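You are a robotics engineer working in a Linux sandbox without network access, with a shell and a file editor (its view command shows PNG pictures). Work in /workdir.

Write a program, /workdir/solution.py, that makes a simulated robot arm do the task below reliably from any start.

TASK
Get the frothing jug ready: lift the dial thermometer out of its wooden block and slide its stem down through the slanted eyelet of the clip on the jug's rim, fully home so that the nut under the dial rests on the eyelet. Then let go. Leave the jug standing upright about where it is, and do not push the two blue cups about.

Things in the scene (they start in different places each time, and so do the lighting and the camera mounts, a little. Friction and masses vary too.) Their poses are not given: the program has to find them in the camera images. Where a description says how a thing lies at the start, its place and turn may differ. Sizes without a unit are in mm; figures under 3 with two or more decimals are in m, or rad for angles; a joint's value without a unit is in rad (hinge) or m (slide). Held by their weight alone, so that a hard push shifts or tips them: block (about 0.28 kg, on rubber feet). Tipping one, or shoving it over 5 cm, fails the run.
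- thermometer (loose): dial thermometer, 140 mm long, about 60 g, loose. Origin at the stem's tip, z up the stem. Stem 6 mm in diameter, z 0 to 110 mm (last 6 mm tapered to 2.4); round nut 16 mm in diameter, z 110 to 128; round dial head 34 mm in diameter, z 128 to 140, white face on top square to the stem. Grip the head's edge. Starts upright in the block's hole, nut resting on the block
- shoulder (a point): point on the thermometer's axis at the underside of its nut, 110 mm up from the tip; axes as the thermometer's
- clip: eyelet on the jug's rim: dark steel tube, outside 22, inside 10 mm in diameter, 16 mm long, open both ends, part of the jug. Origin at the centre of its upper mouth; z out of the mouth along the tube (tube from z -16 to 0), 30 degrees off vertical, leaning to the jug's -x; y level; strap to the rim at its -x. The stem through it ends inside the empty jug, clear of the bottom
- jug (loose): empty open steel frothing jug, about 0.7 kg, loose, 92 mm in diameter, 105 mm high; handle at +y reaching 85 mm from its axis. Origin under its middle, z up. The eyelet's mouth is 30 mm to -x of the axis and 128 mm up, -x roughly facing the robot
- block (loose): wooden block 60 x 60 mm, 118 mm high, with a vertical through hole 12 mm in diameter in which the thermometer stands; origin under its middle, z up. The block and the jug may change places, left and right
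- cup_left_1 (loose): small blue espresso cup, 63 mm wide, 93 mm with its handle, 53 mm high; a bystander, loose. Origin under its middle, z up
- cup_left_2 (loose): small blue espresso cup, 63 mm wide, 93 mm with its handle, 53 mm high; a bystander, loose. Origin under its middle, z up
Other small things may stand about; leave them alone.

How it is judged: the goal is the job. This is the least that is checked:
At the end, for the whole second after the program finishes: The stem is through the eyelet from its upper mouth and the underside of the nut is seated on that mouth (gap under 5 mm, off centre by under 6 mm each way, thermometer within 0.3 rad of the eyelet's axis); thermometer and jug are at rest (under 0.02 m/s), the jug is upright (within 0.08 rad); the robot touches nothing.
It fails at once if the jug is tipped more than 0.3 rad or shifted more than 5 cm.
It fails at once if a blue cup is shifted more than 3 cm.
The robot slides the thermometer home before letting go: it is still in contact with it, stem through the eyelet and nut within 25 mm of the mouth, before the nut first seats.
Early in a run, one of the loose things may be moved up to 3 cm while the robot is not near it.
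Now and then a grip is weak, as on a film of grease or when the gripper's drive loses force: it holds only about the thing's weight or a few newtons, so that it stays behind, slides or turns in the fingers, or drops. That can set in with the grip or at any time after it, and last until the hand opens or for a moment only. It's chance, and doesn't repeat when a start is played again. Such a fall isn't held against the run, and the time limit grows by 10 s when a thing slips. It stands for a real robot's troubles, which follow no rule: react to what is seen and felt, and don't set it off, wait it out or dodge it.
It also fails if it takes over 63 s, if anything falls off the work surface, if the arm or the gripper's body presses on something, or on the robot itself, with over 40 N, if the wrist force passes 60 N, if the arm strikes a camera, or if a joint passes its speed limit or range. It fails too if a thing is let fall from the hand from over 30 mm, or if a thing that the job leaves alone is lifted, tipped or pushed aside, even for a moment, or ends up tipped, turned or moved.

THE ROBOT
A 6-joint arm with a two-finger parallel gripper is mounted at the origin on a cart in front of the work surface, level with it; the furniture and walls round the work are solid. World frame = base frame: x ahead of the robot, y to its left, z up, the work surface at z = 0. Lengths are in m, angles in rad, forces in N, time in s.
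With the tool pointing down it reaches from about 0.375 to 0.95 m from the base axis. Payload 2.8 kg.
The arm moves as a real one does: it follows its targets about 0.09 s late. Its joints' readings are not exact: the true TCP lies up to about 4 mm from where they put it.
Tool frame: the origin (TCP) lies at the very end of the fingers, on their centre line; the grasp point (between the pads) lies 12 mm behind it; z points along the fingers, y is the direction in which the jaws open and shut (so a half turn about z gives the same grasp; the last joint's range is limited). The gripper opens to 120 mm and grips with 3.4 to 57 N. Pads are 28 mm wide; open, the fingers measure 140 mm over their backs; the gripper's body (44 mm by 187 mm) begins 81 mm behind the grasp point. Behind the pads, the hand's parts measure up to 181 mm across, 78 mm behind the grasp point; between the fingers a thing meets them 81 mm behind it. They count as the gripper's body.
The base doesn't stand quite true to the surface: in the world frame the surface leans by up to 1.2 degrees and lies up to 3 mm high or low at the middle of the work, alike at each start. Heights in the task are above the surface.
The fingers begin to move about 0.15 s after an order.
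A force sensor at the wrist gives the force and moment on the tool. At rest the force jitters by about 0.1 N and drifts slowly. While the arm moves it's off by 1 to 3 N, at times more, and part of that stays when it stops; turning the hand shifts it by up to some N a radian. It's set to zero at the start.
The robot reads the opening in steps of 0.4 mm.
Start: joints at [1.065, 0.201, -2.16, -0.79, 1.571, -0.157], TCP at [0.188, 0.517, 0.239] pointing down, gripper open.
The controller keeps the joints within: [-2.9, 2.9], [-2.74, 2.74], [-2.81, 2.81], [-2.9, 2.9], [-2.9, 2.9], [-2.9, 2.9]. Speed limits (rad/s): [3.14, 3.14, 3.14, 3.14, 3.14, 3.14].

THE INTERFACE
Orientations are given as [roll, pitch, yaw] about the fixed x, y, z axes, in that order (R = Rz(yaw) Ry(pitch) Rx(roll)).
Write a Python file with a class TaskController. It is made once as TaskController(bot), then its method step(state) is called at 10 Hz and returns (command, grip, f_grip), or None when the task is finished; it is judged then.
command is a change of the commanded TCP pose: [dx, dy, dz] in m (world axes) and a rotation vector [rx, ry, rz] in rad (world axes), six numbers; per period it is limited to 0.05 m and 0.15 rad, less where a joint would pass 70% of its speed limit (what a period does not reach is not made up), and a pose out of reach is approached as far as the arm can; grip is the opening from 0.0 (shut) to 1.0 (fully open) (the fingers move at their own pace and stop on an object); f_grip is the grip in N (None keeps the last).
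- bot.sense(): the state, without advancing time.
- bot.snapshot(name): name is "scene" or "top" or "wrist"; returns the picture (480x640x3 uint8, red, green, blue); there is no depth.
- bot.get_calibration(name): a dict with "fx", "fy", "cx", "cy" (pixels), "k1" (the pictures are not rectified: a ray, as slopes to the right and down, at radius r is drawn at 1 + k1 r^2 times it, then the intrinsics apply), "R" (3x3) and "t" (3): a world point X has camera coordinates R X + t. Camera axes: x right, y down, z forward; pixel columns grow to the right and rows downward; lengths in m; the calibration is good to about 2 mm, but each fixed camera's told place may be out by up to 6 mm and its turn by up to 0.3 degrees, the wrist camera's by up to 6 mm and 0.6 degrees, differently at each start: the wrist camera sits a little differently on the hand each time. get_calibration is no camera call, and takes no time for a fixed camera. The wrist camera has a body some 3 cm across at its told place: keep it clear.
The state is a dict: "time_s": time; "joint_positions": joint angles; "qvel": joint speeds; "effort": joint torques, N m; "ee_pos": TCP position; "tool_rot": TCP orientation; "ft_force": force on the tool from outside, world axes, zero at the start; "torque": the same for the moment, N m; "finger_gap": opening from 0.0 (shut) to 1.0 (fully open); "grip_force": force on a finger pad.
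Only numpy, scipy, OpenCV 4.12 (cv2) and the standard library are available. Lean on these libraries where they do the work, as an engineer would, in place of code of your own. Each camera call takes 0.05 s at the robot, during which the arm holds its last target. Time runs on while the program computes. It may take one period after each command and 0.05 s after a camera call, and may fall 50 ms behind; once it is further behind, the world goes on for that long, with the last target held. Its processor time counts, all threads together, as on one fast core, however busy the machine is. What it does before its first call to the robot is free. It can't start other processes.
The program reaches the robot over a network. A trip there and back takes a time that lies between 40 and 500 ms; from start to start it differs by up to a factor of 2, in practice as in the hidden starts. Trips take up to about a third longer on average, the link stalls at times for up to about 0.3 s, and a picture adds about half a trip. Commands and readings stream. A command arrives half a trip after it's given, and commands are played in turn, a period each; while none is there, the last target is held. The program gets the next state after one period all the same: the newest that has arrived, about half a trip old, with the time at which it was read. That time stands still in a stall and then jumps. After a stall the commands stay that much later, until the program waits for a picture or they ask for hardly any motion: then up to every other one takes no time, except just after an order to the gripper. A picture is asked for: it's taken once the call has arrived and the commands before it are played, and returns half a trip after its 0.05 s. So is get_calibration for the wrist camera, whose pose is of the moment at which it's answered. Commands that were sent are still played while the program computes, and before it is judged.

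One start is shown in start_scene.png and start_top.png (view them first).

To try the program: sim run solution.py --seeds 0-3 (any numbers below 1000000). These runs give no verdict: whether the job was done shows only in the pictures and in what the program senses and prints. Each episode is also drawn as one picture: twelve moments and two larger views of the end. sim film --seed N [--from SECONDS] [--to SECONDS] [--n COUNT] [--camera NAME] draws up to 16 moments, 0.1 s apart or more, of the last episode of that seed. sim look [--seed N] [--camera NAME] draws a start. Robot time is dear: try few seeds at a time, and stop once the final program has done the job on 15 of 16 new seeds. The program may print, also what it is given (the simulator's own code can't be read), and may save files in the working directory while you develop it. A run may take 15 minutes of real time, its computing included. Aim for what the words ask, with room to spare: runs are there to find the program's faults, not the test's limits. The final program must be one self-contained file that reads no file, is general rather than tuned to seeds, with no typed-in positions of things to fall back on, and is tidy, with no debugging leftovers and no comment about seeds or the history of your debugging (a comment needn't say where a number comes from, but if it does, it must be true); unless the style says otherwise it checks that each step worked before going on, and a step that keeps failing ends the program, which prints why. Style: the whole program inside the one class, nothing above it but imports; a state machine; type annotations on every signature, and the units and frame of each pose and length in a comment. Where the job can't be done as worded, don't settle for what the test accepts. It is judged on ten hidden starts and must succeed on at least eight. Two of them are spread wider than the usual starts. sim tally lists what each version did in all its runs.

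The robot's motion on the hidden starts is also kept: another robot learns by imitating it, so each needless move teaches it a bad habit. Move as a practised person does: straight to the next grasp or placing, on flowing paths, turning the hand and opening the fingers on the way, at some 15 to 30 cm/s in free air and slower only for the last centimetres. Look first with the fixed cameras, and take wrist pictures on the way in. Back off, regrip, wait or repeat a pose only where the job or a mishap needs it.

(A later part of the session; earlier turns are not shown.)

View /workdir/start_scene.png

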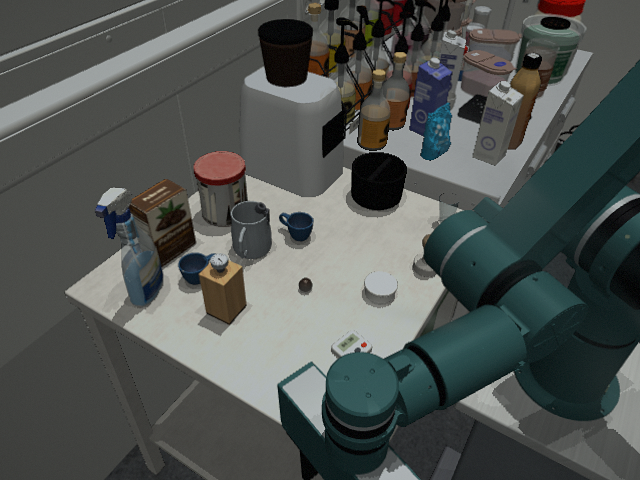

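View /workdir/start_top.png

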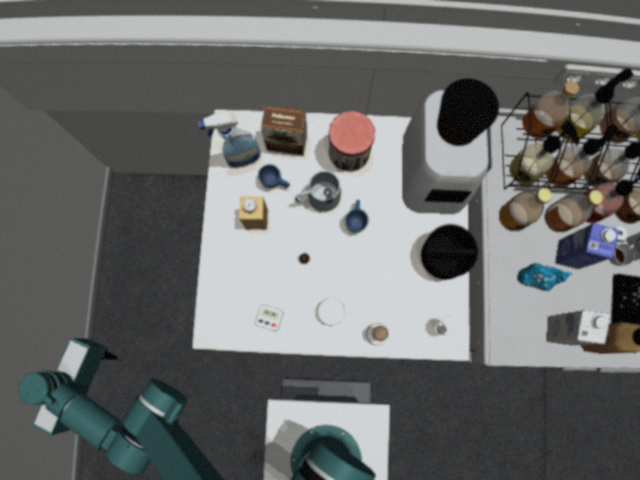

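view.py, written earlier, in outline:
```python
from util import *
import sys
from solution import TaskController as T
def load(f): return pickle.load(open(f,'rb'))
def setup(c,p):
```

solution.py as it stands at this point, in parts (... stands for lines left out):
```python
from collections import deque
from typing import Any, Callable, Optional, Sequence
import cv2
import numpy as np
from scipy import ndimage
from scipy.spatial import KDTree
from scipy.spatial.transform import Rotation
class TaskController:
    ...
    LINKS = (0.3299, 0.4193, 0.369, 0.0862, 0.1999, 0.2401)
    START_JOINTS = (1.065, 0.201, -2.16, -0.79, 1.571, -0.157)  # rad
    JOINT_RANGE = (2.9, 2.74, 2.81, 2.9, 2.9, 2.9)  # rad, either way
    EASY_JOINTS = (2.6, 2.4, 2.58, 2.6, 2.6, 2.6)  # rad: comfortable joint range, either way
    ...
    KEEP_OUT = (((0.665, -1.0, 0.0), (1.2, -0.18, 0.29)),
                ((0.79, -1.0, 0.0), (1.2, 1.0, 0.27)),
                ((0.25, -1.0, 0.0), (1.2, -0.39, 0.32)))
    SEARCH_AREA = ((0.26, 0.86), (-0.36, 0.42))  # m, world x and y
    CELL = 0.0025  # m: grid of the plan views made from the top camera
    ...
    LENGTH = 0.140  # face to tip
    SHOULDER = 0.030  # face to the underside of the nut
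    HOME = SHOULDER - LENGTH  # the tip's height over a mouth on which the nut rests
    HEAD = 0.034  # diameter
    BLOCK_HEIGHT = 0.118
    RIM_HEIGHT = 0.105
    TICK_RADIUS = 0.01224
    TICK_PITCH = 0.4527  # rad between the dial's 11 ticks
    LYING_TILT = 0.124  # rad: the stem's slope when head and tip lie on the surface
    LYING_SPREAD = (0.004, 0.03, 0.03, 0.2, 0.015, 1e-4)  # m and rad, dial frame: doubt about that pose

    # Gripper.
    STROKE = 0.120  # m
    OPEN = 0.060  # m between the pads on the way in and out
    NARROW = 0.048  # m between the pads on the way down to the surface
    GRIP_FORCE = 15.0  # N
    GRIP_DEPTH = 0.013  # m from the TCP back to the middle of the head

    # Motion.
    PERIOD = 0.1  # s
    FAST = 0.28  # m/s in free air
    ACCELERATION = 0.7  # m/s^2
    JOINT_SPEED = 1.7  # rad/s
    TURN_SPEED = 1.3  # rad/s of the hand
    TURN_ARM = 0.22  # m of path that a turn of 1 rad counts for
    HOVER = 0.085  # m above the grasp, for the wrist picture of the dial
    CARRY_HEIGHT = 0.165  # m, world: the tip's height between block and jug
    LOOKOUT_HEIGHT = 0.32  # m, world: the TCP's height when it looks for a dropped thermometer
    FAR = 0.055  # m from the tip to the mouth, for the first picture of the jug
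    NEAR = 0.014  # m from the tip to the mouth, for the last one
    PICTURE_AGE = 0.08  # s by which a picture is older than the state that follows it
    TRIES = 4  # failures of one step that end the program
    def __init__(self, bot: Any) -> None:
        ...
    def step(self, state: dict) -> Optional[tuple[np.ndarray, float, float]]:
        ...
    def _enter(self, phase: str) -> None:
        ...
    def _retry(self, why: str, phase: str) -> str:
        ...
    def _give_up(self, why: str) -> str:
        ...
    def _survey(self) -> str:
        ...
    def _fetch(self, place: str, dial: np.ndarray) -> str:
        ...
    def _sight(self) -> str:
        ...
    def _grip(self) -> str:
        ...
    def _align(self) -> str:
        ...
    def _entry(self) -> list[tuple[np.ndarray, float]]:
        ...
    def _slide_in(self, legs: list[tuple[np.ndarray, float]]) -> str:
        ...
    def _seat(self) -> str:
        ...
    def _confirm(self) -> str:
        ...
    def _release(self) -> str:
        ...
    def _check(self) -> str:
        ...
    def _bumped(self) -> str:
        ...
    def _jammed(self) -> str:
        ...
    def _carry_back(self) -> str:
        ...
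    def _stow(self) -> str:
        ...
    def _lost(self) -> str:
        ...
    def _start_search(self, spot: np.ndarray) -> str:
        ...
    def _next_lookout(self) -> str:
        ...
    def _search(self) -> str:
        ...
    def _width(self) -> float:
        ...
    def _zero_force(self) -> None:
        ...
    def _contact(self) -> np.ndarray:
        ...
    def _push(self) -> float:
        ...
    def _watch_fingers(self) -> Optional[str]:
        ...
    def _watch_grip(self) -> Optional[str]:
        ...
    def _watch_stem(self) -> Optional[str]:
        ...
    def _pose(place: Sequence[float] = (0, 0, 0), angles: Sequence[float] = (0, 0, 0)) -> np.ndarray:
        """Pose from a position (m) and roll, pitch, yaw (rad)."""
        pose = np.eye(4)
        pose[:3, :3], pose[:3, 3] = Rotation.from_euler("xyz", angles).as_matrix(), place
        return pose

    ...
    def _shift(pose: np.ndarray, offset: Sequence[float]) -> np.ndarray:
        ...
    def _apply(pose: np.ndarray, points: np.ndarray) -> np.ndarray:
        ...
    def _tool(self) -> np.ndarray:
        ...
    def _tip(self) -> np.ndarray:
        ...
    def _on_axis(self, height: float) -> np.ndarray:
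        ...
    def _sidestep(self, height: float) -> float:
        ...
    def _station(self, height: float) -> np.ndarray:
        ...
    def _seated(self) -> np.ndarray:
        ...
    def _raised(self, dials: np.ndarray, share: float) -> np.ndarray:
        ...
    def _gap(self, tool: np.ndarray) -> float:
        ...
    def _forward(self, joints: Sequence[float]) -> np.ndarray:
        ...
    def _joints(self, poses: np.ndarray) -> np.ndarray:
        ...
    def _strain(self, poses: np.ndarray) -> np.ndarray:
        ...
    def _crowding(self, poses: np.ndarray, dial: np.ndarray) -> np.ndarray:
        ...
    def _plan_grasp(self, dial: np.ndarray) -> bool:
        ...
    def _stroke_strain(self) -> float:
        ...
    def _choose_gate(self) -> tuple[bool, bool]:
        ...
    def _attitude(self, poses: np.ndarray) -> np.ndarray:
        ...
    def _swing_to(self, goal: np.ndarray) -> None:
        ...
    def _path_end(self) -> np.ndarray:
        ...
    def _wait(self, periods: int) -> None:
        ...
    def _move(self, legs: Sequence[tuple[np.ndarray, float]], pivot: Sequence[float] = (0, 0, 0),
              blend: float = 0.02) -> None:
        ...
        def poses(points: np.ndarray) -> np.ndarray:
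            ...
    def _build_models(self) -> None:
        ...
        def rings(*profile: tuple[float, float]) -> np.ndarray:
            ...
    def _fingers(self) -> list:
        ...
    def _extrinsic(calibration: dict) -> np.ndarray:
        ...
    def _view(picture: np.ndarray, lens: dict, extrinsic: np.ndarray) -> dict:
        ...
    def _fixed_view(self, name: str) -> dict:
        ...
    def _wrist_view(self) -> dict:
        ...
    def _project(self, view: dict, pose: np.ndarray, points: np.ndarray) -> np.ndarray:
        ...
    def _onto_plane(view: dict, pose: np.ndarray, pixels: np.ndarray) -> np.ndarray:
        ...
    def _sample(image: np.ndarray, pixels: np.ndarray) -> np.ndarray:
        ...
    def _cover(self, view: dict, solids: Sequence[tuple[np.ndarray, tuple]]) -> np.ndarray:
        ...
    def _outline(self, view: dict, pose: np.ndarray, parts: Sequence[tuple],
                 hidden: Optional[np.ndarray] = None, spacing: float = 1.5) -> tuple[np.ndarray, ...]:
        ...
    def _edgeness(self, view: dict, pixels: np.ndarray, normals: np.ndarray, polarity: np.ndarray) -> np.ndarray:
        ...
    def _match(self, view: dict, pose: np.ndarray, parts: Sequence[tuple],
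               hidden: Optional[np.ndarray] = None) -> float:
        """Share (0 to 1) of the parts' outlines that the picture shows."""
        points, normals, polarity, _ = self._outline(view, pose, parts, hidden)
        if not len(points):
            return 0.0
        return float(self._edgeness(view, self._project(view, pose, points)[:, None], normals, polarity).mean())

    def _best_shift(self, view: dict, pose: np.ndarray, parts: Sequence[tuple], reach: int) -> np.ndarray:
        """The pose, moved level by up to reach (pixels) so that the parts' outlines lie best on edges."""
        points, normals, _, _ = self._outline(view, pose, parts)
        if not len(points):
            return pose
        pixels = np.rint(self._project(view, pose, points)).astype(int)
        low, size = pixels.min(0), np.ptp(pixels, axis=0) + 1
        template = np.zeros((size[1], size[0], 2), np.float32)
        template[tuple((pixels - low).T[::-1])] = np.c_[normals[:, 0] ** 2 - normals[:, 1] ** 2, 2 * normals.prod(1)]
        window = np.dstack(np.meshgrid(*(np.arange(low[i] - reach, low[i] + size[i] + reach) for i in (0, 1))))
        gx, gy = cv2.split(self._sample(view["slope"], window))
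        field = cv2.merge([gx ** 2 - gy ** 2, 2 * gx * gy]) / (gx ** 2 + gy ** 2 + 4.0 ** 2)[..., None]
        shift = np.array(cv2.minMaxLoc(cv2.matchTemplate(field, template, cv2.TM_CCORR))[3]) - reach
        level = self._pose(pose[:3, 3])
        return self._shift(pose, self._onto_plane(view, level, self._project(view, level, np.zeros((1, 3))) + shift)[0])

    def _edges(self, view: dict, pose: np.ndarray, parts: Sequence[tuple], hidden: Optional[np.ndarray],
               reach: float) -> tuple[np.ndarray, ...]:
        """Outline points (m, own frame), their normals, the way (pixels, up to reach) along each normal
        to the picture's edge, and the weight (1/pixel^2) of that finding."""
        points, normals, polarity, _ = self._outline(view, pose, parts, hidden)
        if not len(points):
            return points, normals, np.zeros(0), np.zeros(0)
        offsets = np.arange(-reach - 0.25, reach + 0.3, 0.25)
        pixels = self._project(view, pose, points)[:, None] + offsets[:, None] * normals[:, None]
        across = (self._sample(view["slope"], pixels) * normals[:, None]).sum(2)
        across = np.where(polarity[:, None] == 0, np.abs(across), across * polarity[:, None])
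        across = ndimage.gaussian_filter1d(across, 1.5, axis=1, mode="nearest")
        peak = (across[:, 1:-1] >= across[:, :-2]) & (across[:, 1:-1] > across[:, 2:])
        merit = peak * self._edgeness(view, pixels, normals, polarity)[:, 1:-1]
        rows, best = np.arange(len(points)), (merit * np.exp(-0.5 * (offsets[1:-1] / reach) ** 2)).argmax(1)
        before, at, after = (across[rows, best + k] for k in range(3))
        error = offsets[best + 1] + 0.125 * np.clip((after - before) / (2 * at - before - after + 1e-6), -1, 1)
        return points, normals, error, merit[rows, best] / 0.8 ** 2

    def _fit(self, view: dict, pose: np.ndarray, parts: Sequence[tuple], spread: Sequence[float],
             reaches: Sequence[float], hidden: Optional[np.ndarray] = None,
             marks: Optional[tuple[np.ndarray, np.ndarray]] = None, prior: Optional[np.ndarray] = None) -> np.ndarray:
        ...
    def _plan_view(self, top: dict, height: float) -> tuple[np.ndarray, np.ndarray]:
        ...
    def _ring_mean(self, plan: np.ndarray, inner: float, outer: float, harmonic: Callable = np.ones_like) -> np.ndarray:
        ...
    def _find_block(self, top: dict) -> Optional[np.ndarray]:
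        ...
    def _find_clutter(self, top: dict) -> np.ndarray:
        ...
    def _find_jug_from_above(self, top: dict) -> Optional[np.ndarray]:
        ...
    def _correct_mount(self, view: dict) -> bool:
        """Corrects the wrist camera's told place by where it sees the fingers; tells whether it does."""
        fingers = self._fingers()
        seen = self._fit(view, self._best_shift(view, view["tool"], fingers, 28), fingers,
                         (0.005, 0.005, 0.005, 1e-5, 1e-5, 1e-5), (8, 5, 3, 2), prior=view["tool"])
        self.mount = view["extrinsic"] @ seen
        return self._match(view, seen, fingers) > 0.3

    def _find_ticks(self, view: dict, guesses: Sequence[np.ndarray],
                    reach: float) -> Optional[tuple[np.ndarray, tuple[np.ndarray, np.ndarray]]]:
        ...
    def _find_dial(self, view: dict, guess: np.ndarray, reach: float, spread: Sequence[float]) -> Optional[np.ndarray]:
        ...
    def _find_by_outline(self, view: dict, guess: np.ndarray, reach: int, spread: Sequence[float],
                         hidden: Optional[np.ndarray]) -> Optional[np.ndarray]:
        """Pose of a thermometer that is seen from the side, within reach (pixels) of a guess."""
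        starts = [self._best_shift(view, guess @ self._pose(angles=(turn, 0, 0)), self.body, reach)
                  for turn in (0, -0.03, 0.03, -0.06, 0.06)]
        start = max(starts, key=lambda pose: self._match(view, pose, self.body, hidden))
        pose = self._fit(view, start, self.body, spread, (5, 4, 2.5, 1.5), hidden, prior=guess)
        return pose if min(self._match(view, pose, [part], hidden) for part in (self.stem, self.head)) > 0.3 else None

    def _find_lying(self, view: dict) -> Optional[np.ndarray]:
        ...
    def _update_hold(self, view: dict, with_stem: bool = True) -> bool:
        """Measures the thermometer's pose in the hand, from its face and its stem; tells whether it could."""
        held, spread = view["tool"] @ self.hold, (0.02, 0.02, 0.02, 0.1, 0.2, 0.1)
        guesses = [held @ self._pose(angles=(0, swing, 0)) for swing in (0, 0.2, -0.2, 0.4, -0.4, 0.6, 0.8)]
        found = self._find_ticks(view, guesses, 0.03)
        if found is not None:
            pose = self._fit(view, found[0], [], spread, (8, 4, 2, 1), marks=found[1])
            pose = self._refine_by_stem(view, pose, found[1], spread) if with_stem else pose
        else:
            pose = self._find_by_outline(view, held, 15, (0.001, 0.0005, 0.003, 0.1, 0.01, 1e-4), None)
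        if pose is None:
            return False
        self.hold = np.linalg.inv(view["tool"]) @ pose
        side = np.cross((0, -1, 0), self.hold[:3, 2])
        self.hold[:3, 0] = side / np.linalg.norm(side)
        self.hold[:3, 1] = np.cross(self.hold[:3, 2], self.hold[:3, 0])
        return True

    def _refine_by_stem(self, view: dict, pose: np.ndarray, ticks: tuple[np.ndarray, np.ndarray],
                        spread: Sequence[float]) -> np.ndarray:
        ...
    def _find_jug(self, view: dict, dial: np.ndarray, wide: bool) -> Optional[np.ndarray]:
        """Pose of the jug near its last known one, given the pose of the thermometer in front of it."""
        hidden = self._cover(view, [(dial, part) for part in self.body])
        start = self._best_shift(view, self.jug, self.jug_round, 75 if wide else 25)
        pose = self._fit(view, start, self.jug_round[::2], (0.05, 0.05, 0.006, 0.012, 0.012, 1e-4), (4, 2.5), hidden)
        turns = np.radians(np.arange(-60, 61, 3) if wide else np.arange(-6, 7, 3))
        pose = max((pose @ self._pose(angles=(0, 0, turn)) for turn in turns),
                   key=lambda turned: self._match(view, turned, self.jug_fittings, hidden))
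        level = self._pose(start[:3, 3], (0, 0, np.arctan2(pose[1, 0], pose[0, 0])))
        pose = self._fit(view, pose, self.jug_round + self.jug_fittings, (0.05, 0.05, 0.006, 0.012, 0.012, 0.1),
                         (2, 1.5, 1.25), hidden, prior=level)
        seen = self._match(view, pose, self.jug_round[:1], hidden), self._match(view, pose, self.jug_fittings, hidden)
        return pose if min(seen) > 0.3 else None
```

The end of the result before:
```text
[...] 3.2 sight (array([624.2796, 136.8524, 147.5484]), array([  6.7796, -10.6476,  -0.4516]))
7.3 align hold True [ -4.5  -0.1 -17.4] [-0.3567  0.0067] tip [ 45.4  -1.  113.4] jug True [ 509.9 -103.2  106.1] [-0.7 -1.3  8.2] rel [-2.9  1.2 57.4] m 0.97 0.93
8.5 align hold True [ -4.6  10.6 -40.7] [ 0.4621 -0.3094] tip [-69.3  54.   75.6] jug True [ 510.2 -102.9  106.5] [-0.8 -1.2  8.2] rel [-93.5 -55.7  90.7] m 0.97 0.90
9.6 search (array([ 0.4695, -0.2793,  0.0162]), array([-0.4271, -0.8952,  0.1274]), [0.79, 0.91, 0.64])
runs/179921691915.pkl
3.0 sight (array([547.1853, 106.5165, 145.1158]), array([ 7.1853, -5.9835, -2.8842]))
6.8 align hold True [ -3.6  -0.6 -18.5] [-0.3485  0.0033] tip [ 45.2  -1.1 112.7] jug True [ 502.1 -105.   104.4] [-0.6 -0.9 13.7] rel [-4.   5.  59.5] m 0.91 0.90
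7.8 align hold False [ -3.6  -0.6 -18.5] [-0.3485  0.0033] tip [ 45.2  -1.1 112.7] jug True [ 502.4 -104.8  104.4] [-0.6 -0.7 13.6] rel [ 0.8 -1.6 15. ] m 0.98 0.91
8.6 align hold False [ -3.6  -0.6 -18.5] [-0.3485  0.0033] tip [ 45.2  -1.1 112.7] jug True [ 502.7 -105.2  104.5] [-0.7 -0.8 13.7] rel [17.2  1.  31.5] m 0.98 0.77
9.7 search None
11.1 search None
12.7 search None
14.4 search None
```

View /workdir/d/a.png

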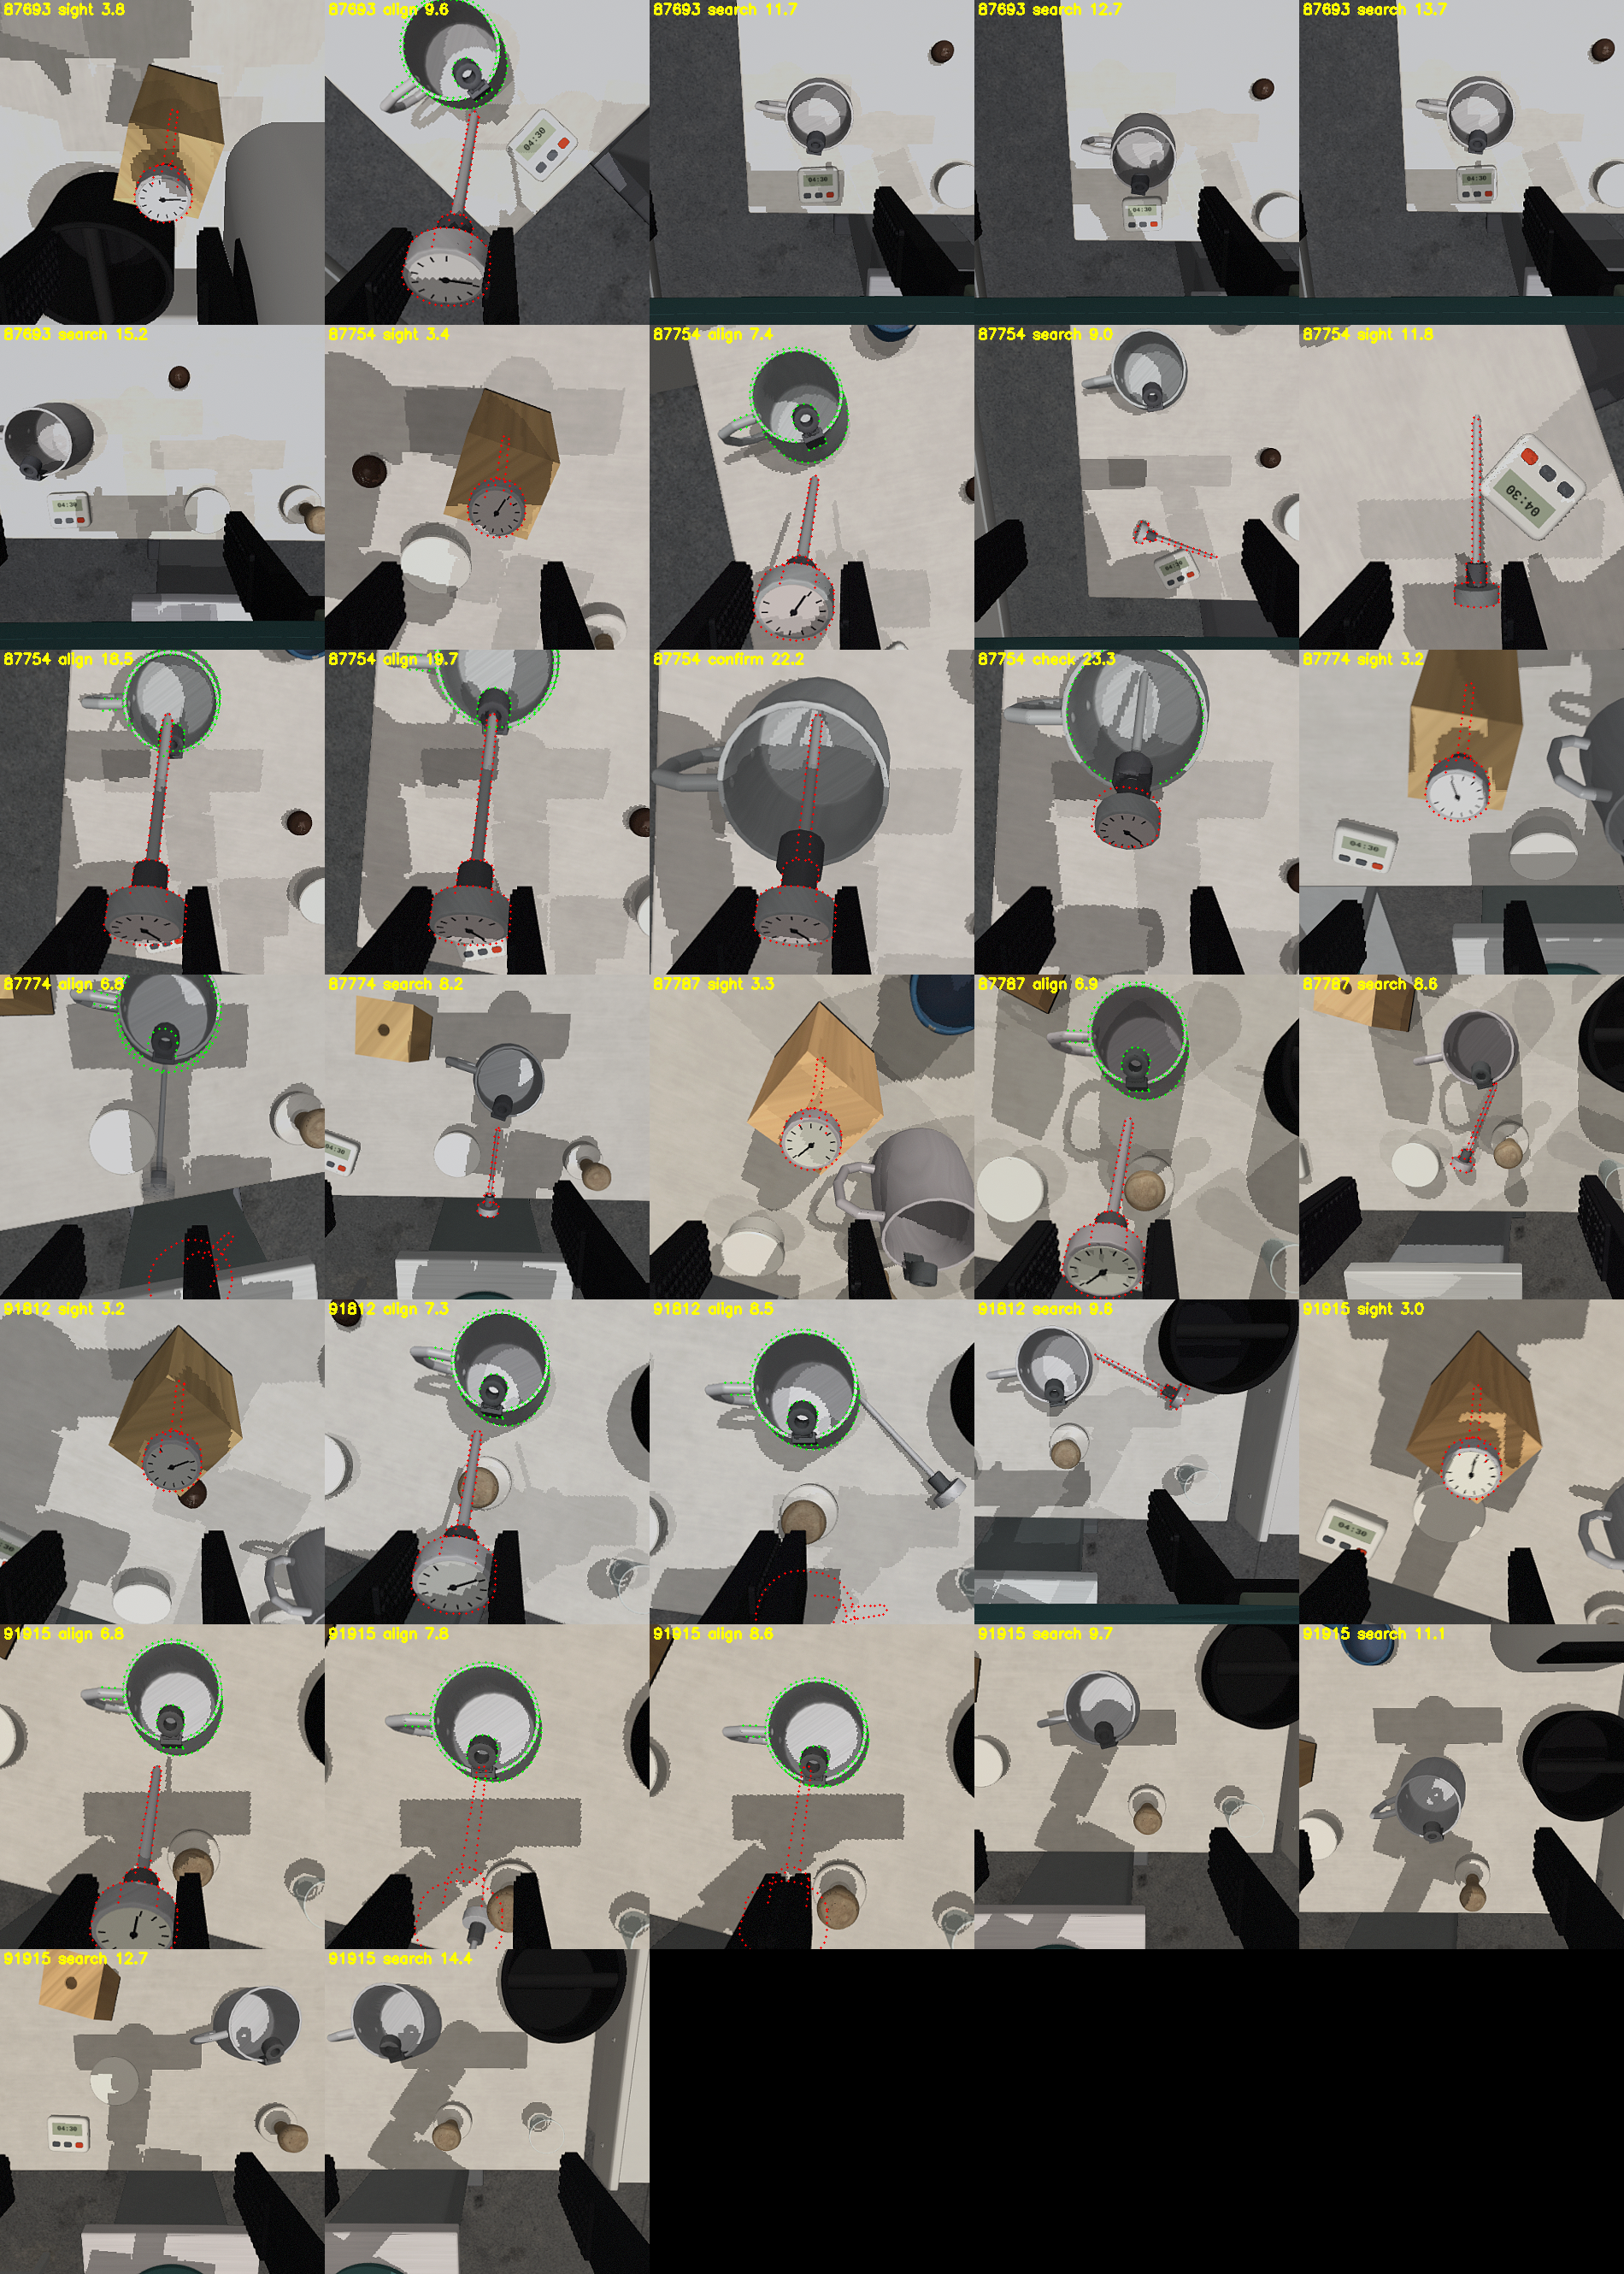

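```bash
cd /workdir; cat > y1.py <<'E'
from view import *
c=T(None);D=[]
for f in sorted(glob.glob('runs/*.pkl')+glob.glob('old/*.pkl')):
    G=load(f);tp=[p for p in G['pics'] if p['n']=='top'][0];cal=G['cal']['top']
    js=[r['jug'] for r in G['steps']];j=[k for k in js if k[2,3]!=.105]
    if not j: continue
    D.append((f,tp['im'],cal,j[min(len(j)-1,12)]))
pickle.dump(D,open('d/tops.pkl','wb'))
for f,im,cal,j in D:
    v=c._view(im,cal,c._extrinsic(cal));e=c._find_jug_from_above(v);print(f[-9:],((e-j)[:2,3]*1e3).round(0),np.degrees([np.arctan2(j[1,0],j[0,0]),np.arctan2(e[1,0],e[0,0])]).round(0))
G=load('runs/179921687774.pkl');p=G['pics'][3];v=setup(c,p);d=v['tool']@c.hold;hid=c._cover(v,[(d,q) for q in c.body])
s=c._best_shift(v,c.jug,c.jug_round,75);a=c._fit(v,s,c.jug_round[::2],(0.05,0.05,0.006,0.012,0.012,1e-4),(4,2.5),hid);j=c._find_jug(v,d,True);print(c.jug[:3,3],s[:3,3],a[:3,3],j if j is None else j[:3,3],p['s']['qvel'])
cv2.imwrite('d/a.png',np.hstack([draw(c,v,[(q,c.jug_round,GR)],(290,100),110,640) for q in (s,a,j)]))
E
python3 y1.py
```

View /workdir/d/a.png

```text
93903.pkl [1. 4.] [-12. -15.]
93919.pkl [-8. -6.] [-29. -27.]
93938.pkl [-11.   7.] [-7.  0.]
93960.pkl [-9.  6.] [-24. -18.]
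16083.pkl [-19.  -9.] [-17. -21.]
16091.pkl [-1.  7.] [9. 9.]
16097.pkl [-20.  20.] [-48. -57.]
16109.pkl [-19.  -2.] [-27. -33.]
19524.pkl [-22.  -7.] [26. 15.]
19621.pkl [-13.  13.] [-14. -18.]
20337.pkl [-7. -1.] [23. 33.]
20499.pkl [-8. 10.] [10. 12.]
64549.pkl [-22.  -8.] [ 1. -6.]
64562.pkl [-28.  10.] [ 2. 24.]
87693.pkl [-21. -10.] [ -9. -45.]
87754.pkl [-26. -15.] [ 11. -12.]
87774.pkl [-10.   5.] [-22. -18.]
87787.pkl [-12.   2.] [11. 12.]
91812.pkl [-7. 11.] [ 8. 18.]
91915.pkl [-7.  5.] [14. 15.]
[ 0.4525 -0.0225  0.105 ] [ 0.465  -0.0285  0.105 ] [ 0.4629 -0.0279  0.1167] [ 0.4627 -0.0278  0.1147] [-0.0018 -0.0056 -0.0017 -0.0193 -0.0031 -0.0021]
```

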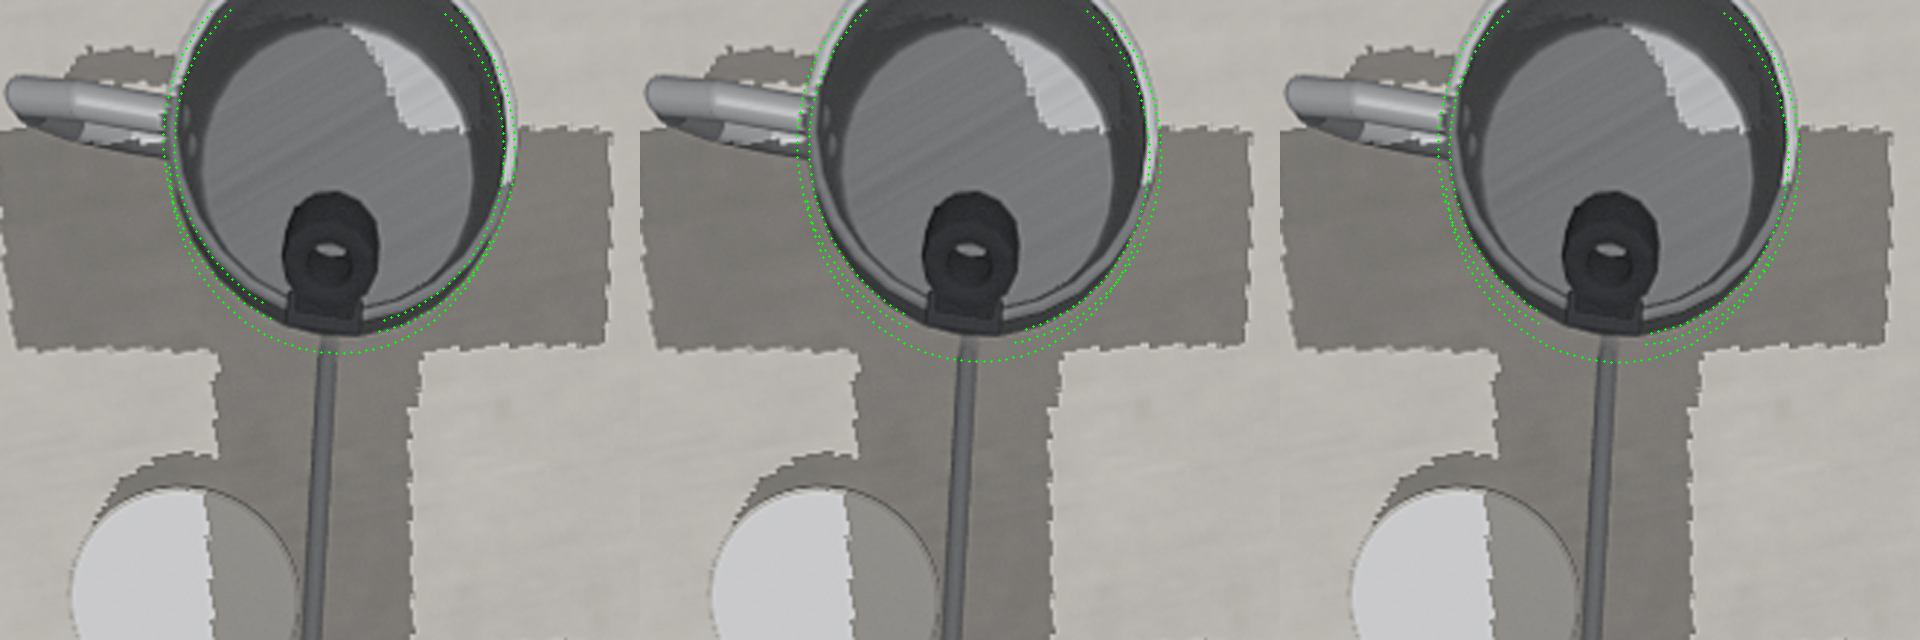

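```bash
cd /workdir; python3 - <<'E'
s=open('solution.py').read()
def rep(a,b):
    global s
    assert a in s,a
    s=s.replace(a,b)
def between(a,b,new):
    global s
    i=s.index(a);j=s.index(b,i);s=s[:i]+new+s[j:]
rep("def _best_shift(self, view: dict, pose: np.ndarray, parts: Sequence[tuple], reach: int) -> np.ndarray:","def _best_shifts(self, view: dict, pose: np.ndarray, parts: Sequence[tuple], reach: int) -> list[np.ndarray]:")
rep("The pose, moved level by up to reach (pixels) so that the parts' outlines lie best on edges.","The pose, moved level by up to reach (pixels) to lay the parts on edges: a few ways, best first.")
rep("            return pose\n        pixels = np.rint","            return [pose]\n        pixels = np.rint")
between("        shift = np.array(cv2.minMaxLoc","    def _edges",'''        score = cv2.matchTemplate(field, template, cv2.TM_CCORR)
        peaks = np.argwhere(score == cv2.dilate(score, np.ones((5, 5))))
        shifts = peaks[np.argsort(-score[tuple(peaks.T)])[:4], ::-1] - reach
        level = self._pose(pose[:3, 3])
        offsets = self._onto_plane(view, level, self._project(view, level, np.zeros((1, 3))) + shifts)
        return [self._shift(pose, offset) for offset in offsets]

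''')
rep('self._best_shift(view, view["tool"], fingers, 28)','self._best_shifts(view, view["tool"], fingers, 28)[0]')
rep("self._best_shift(view, guess @ self._pose(angles=(turn, 0, 0)), self.body, reach)","self._best_shifts(view, guess @ self._pose(angles=(turn, 0, 0)), self.body, reach)[0]")
s=s[:s.index("        start = self._best_shift(view, self.jug")]+'''        turns = np.radians(np.arange(-60, 61, 3) if wide else np.arange(-6, 7, 3))
        best, most = None, 1.05
        rough = self._best_shifts(view, self.jug, self.jug_round, 75 if wide else 25)[0]
        for start in self._best_shifts(view, rough, self.jug_round[:2], 12):
            pose = self._fit(view, start, self.jug_round[::2], (0.05, 0.05, 0.004, 0.012, 0.012, 1e-4), (3, 2), hidden)
            pose = max((pose @ self._pose(angles=(0, 0, turn)) for turn in turns),
                       key=lambda turned: self._match(view, turned, self.jug_fittings, hidden))
            level = self._pose(start[:3, 3], (0, 0, np.arctan2(pose[1, 0], pose[0, 0])))
            pose = self._fit(view, pose, self.jug_round + self.jug_fittings, (0.05, 0.05, 0.006, 0.012, 0.012, 0.1),
                             (2, 1.5, 1.25), hidden, prior=level)
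            seen = sum(self._match(view, pose, parts, hidden) for parts in (self.jug_round[:1], self.jug_fittings))
            if seen > most:
                best, most = pose, seen
            if most > 1.55:
                break
        return best
'''
rep('''        if pose is None:
            return False
        self.hold =''','''        if pose is None or (found is None and np.linalg.norm((pose - held)[:3, 3]) > 0.012):
            return False
        self.hold =''')
rep("GRIP_DEPTH = 0.013","GRIP_DEPTH = 0.014")
open('solution.py','w').write(s)
E
cat > y2.py <<'E'
from view import *
import time
c=T(None);D=pickle.load(open('d/tops.pkl','rb'));A=np.linspace(0,2*np.pi,48,endpoint=False)
ring=lambda r,z:np.c_[r*np.cos(A),r*np.sin(A),np.full(48,z)]
bar=np.r_[ring(.0046,.046),ring(.0046,.072)][:,[0,2,1]]-(0,0,.012);BAR=(bar,0,lambda p:abs(p[:,1]-.059)<.0128)
R=[];tiles=[]
for f,im,cal,j in D:
    v=c._view(im,cal,c._extrinsic(cal));e=c._find_jug_from_above(v);p0=c._pose(e[:3,3])
    sil=(c.jug_round[2][0],1,lambda p:p[:,2]<1)
    p1=c._best_shifts(v,p0,[sil,(ring(.039,0),1,lambda p:p[:,2]<1)],5)[0];p1=c._fit(v,p1,[sil,(ring(.0375,0),1,lambda p:p[:,2]<1)],(.01,.01,1e-4,1e-4,1e-4,1e-4),(2,1.5))
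    sh=v['grey']/np.median(v['grey'][120:340,220:420]);Y=np.radians(np.arange(-69,70,3));F=[]
    handle=np.array([(0,y,-.011) for y in np.arange(.052,.076,.004)]);clip=np.r_[c.jug_fittings[0][0][:48:6],[(-.042,y,.003) for y in(-.005,0,.005)]]
    ey=c._apply(c.eyelet,ring(.008,-.004)[::6]);eo=c._apply(c.eyelet,ring(.016,-.008)[::6])
    for y in Y:
        p=p1@c._pose(angles=(0,0,y));g=lambda X:c._sample(sh,c._project(v,p,X)[None])[0]
        on,l,r=g(handle),g(handle+(.011,0,0)),g(handle-(.011,0,0))
        F.append([(abs(on-(l+r)/2)-abs(l-r)/2).mean(),-g(clip).mean(),c._match(v,p,[BAR]),c._match(v,p,c.jug_fittings[:1]),-np.log(g(ey)).mean(),np.log(g(eo)).mean()])
    F=np.array(F);yt=np.arctan2(j[1,0],j[0,0]);R.append((F,yt,Y))
    print(f[-9:],((e-j)[:2,3]*1e3).round(0),((p1-j)[:2,3]*1e3).round(0),np.degrees([Y[k.argmax()]-yt for k in (F[:,0]+1.5*F[:,1],F[:,0],F[:,1],F[:,2],F[:,3],F[:,4],F[:,4]+F[:,5])]).round(0))
for w in ([1,1.5,0,0,0,0],[0,0,.5,.5,1,0],[0,0,.5,1,1,.5],[0,0,.3,0,1,.3],[0,0,1,1,0,0],[0,0,1,1,2,0],[1,0,.3,.5,1,0]):
    e=np.degrees([Y[(F@w).argmax()]-yt for F,yt,Y in R]);print(w,np.abs(e).mean().round(1),np.abs(e).max().round(0))
G=load('runs/179921687774.pkl');p=G['pics'][3];v=setup(c,p);print(c._find_jug(v,v['tool']@c.hold,True)[:3,3])
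E
python3 y2.py
```

```text
93903.pkl [1. 4.] [3. 6.] [-0. 15. -3. -0. -0. -3. -0.]
93919.pkl [-8. -6.] [-4. -4.] [ 5.  5. -4. -1. -1. -4. -1.]
93938.pkl [-11.   7.] [-9.  9.] [  7.  28.   1.  28.   1. -62.   4.]
93960.pkl [-9.  6.] [-7.  5.] [ 9.  9.  0. -3. -3.  0.  0.]
16083.pkl [-19.  -9.] [-3.  4.] [ 8.  8. -1. -1.  2. -1. -1.]
16091.pkl [-1.  7.] [1. 6.] [3. 3. 3. 3. 0. 3. 0.]
16097.pkl [-20.  20.] [-5.  5.] [ 9.  9.  3. 15.  6.  6.  3.]
16109.pkl [-19.  -2.] [-21.   2.] [ -9.  -9.  -9.  -9. -27. -27. -24.]
19524.pkl [-22.  -7.] [-4. 10.] [10. 10.  1. -8.  1.  1.  1.]
19621.pkl [-13.  13.] [2. 6.] [ 8. 11.  5.  2. -1. -1. -1.]
20337.pkl [-7. -1.] [-5. -0.] [ 10.  25.   1.   1.  -2. -92.   1.]
20499.pkl [-8. 10.] [-6.  8.] [-10.  38.  -4.  -4.  -1.  -1.  -1.]
64549.pkl [-22.  -8.] [-4.  0.] [ 8.  8. -7.  8. -1. -4. -1.]
64562.pkl [-28.  10.] [-28.   5.] [-23. -23.   7. -11.   1.   1.   1.]
87693.pkl [-21. -10.] [-10.   6.] [  6.   6.  -6.  -3.   0. -60.  -3.]
87754.pkl [-26. -15.] [-27. -17.] [-26.  -5. -32. -14. -26. -20. -29.]
87774.pkl [-10.   5.] [1. 6.] [ 7.  7.  4. -2.  7.  4.  4.]
87787.pkl [-12.   2.] [-5.  2.] [ 7. 22. -2. -2. -2. -8. 58.]
91812.pkl [-7. 11.] [-1. 12.] [10. 19.  4. -2.  4.  1.  1.]
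91915.pkl [-7.  5.] [-2.  7.] [ 4.  7. -2. -2.  1. -2. -2.]
[1, 1.5, 0, 0, 0, 0] 8.9 26.0
[0, 0, 0.5, 0.5, 1, 0] 3.6 23.0
[0, 0, 0.5, 1, 1, 0.5] 3.8 26.0
[0, 0, 0.3, 0, 1, 0.3] 3.3 14.0
[0, 0, 1, 1, 0, 0] 3.8 23.0
[0, 0, 1, 1, 2, 0] 3.6 23.0
[1, 0, 0.3, 0.5, 1, 0] 5.5 23.0
[ 0.4685 -0.0298  0.1038]
```

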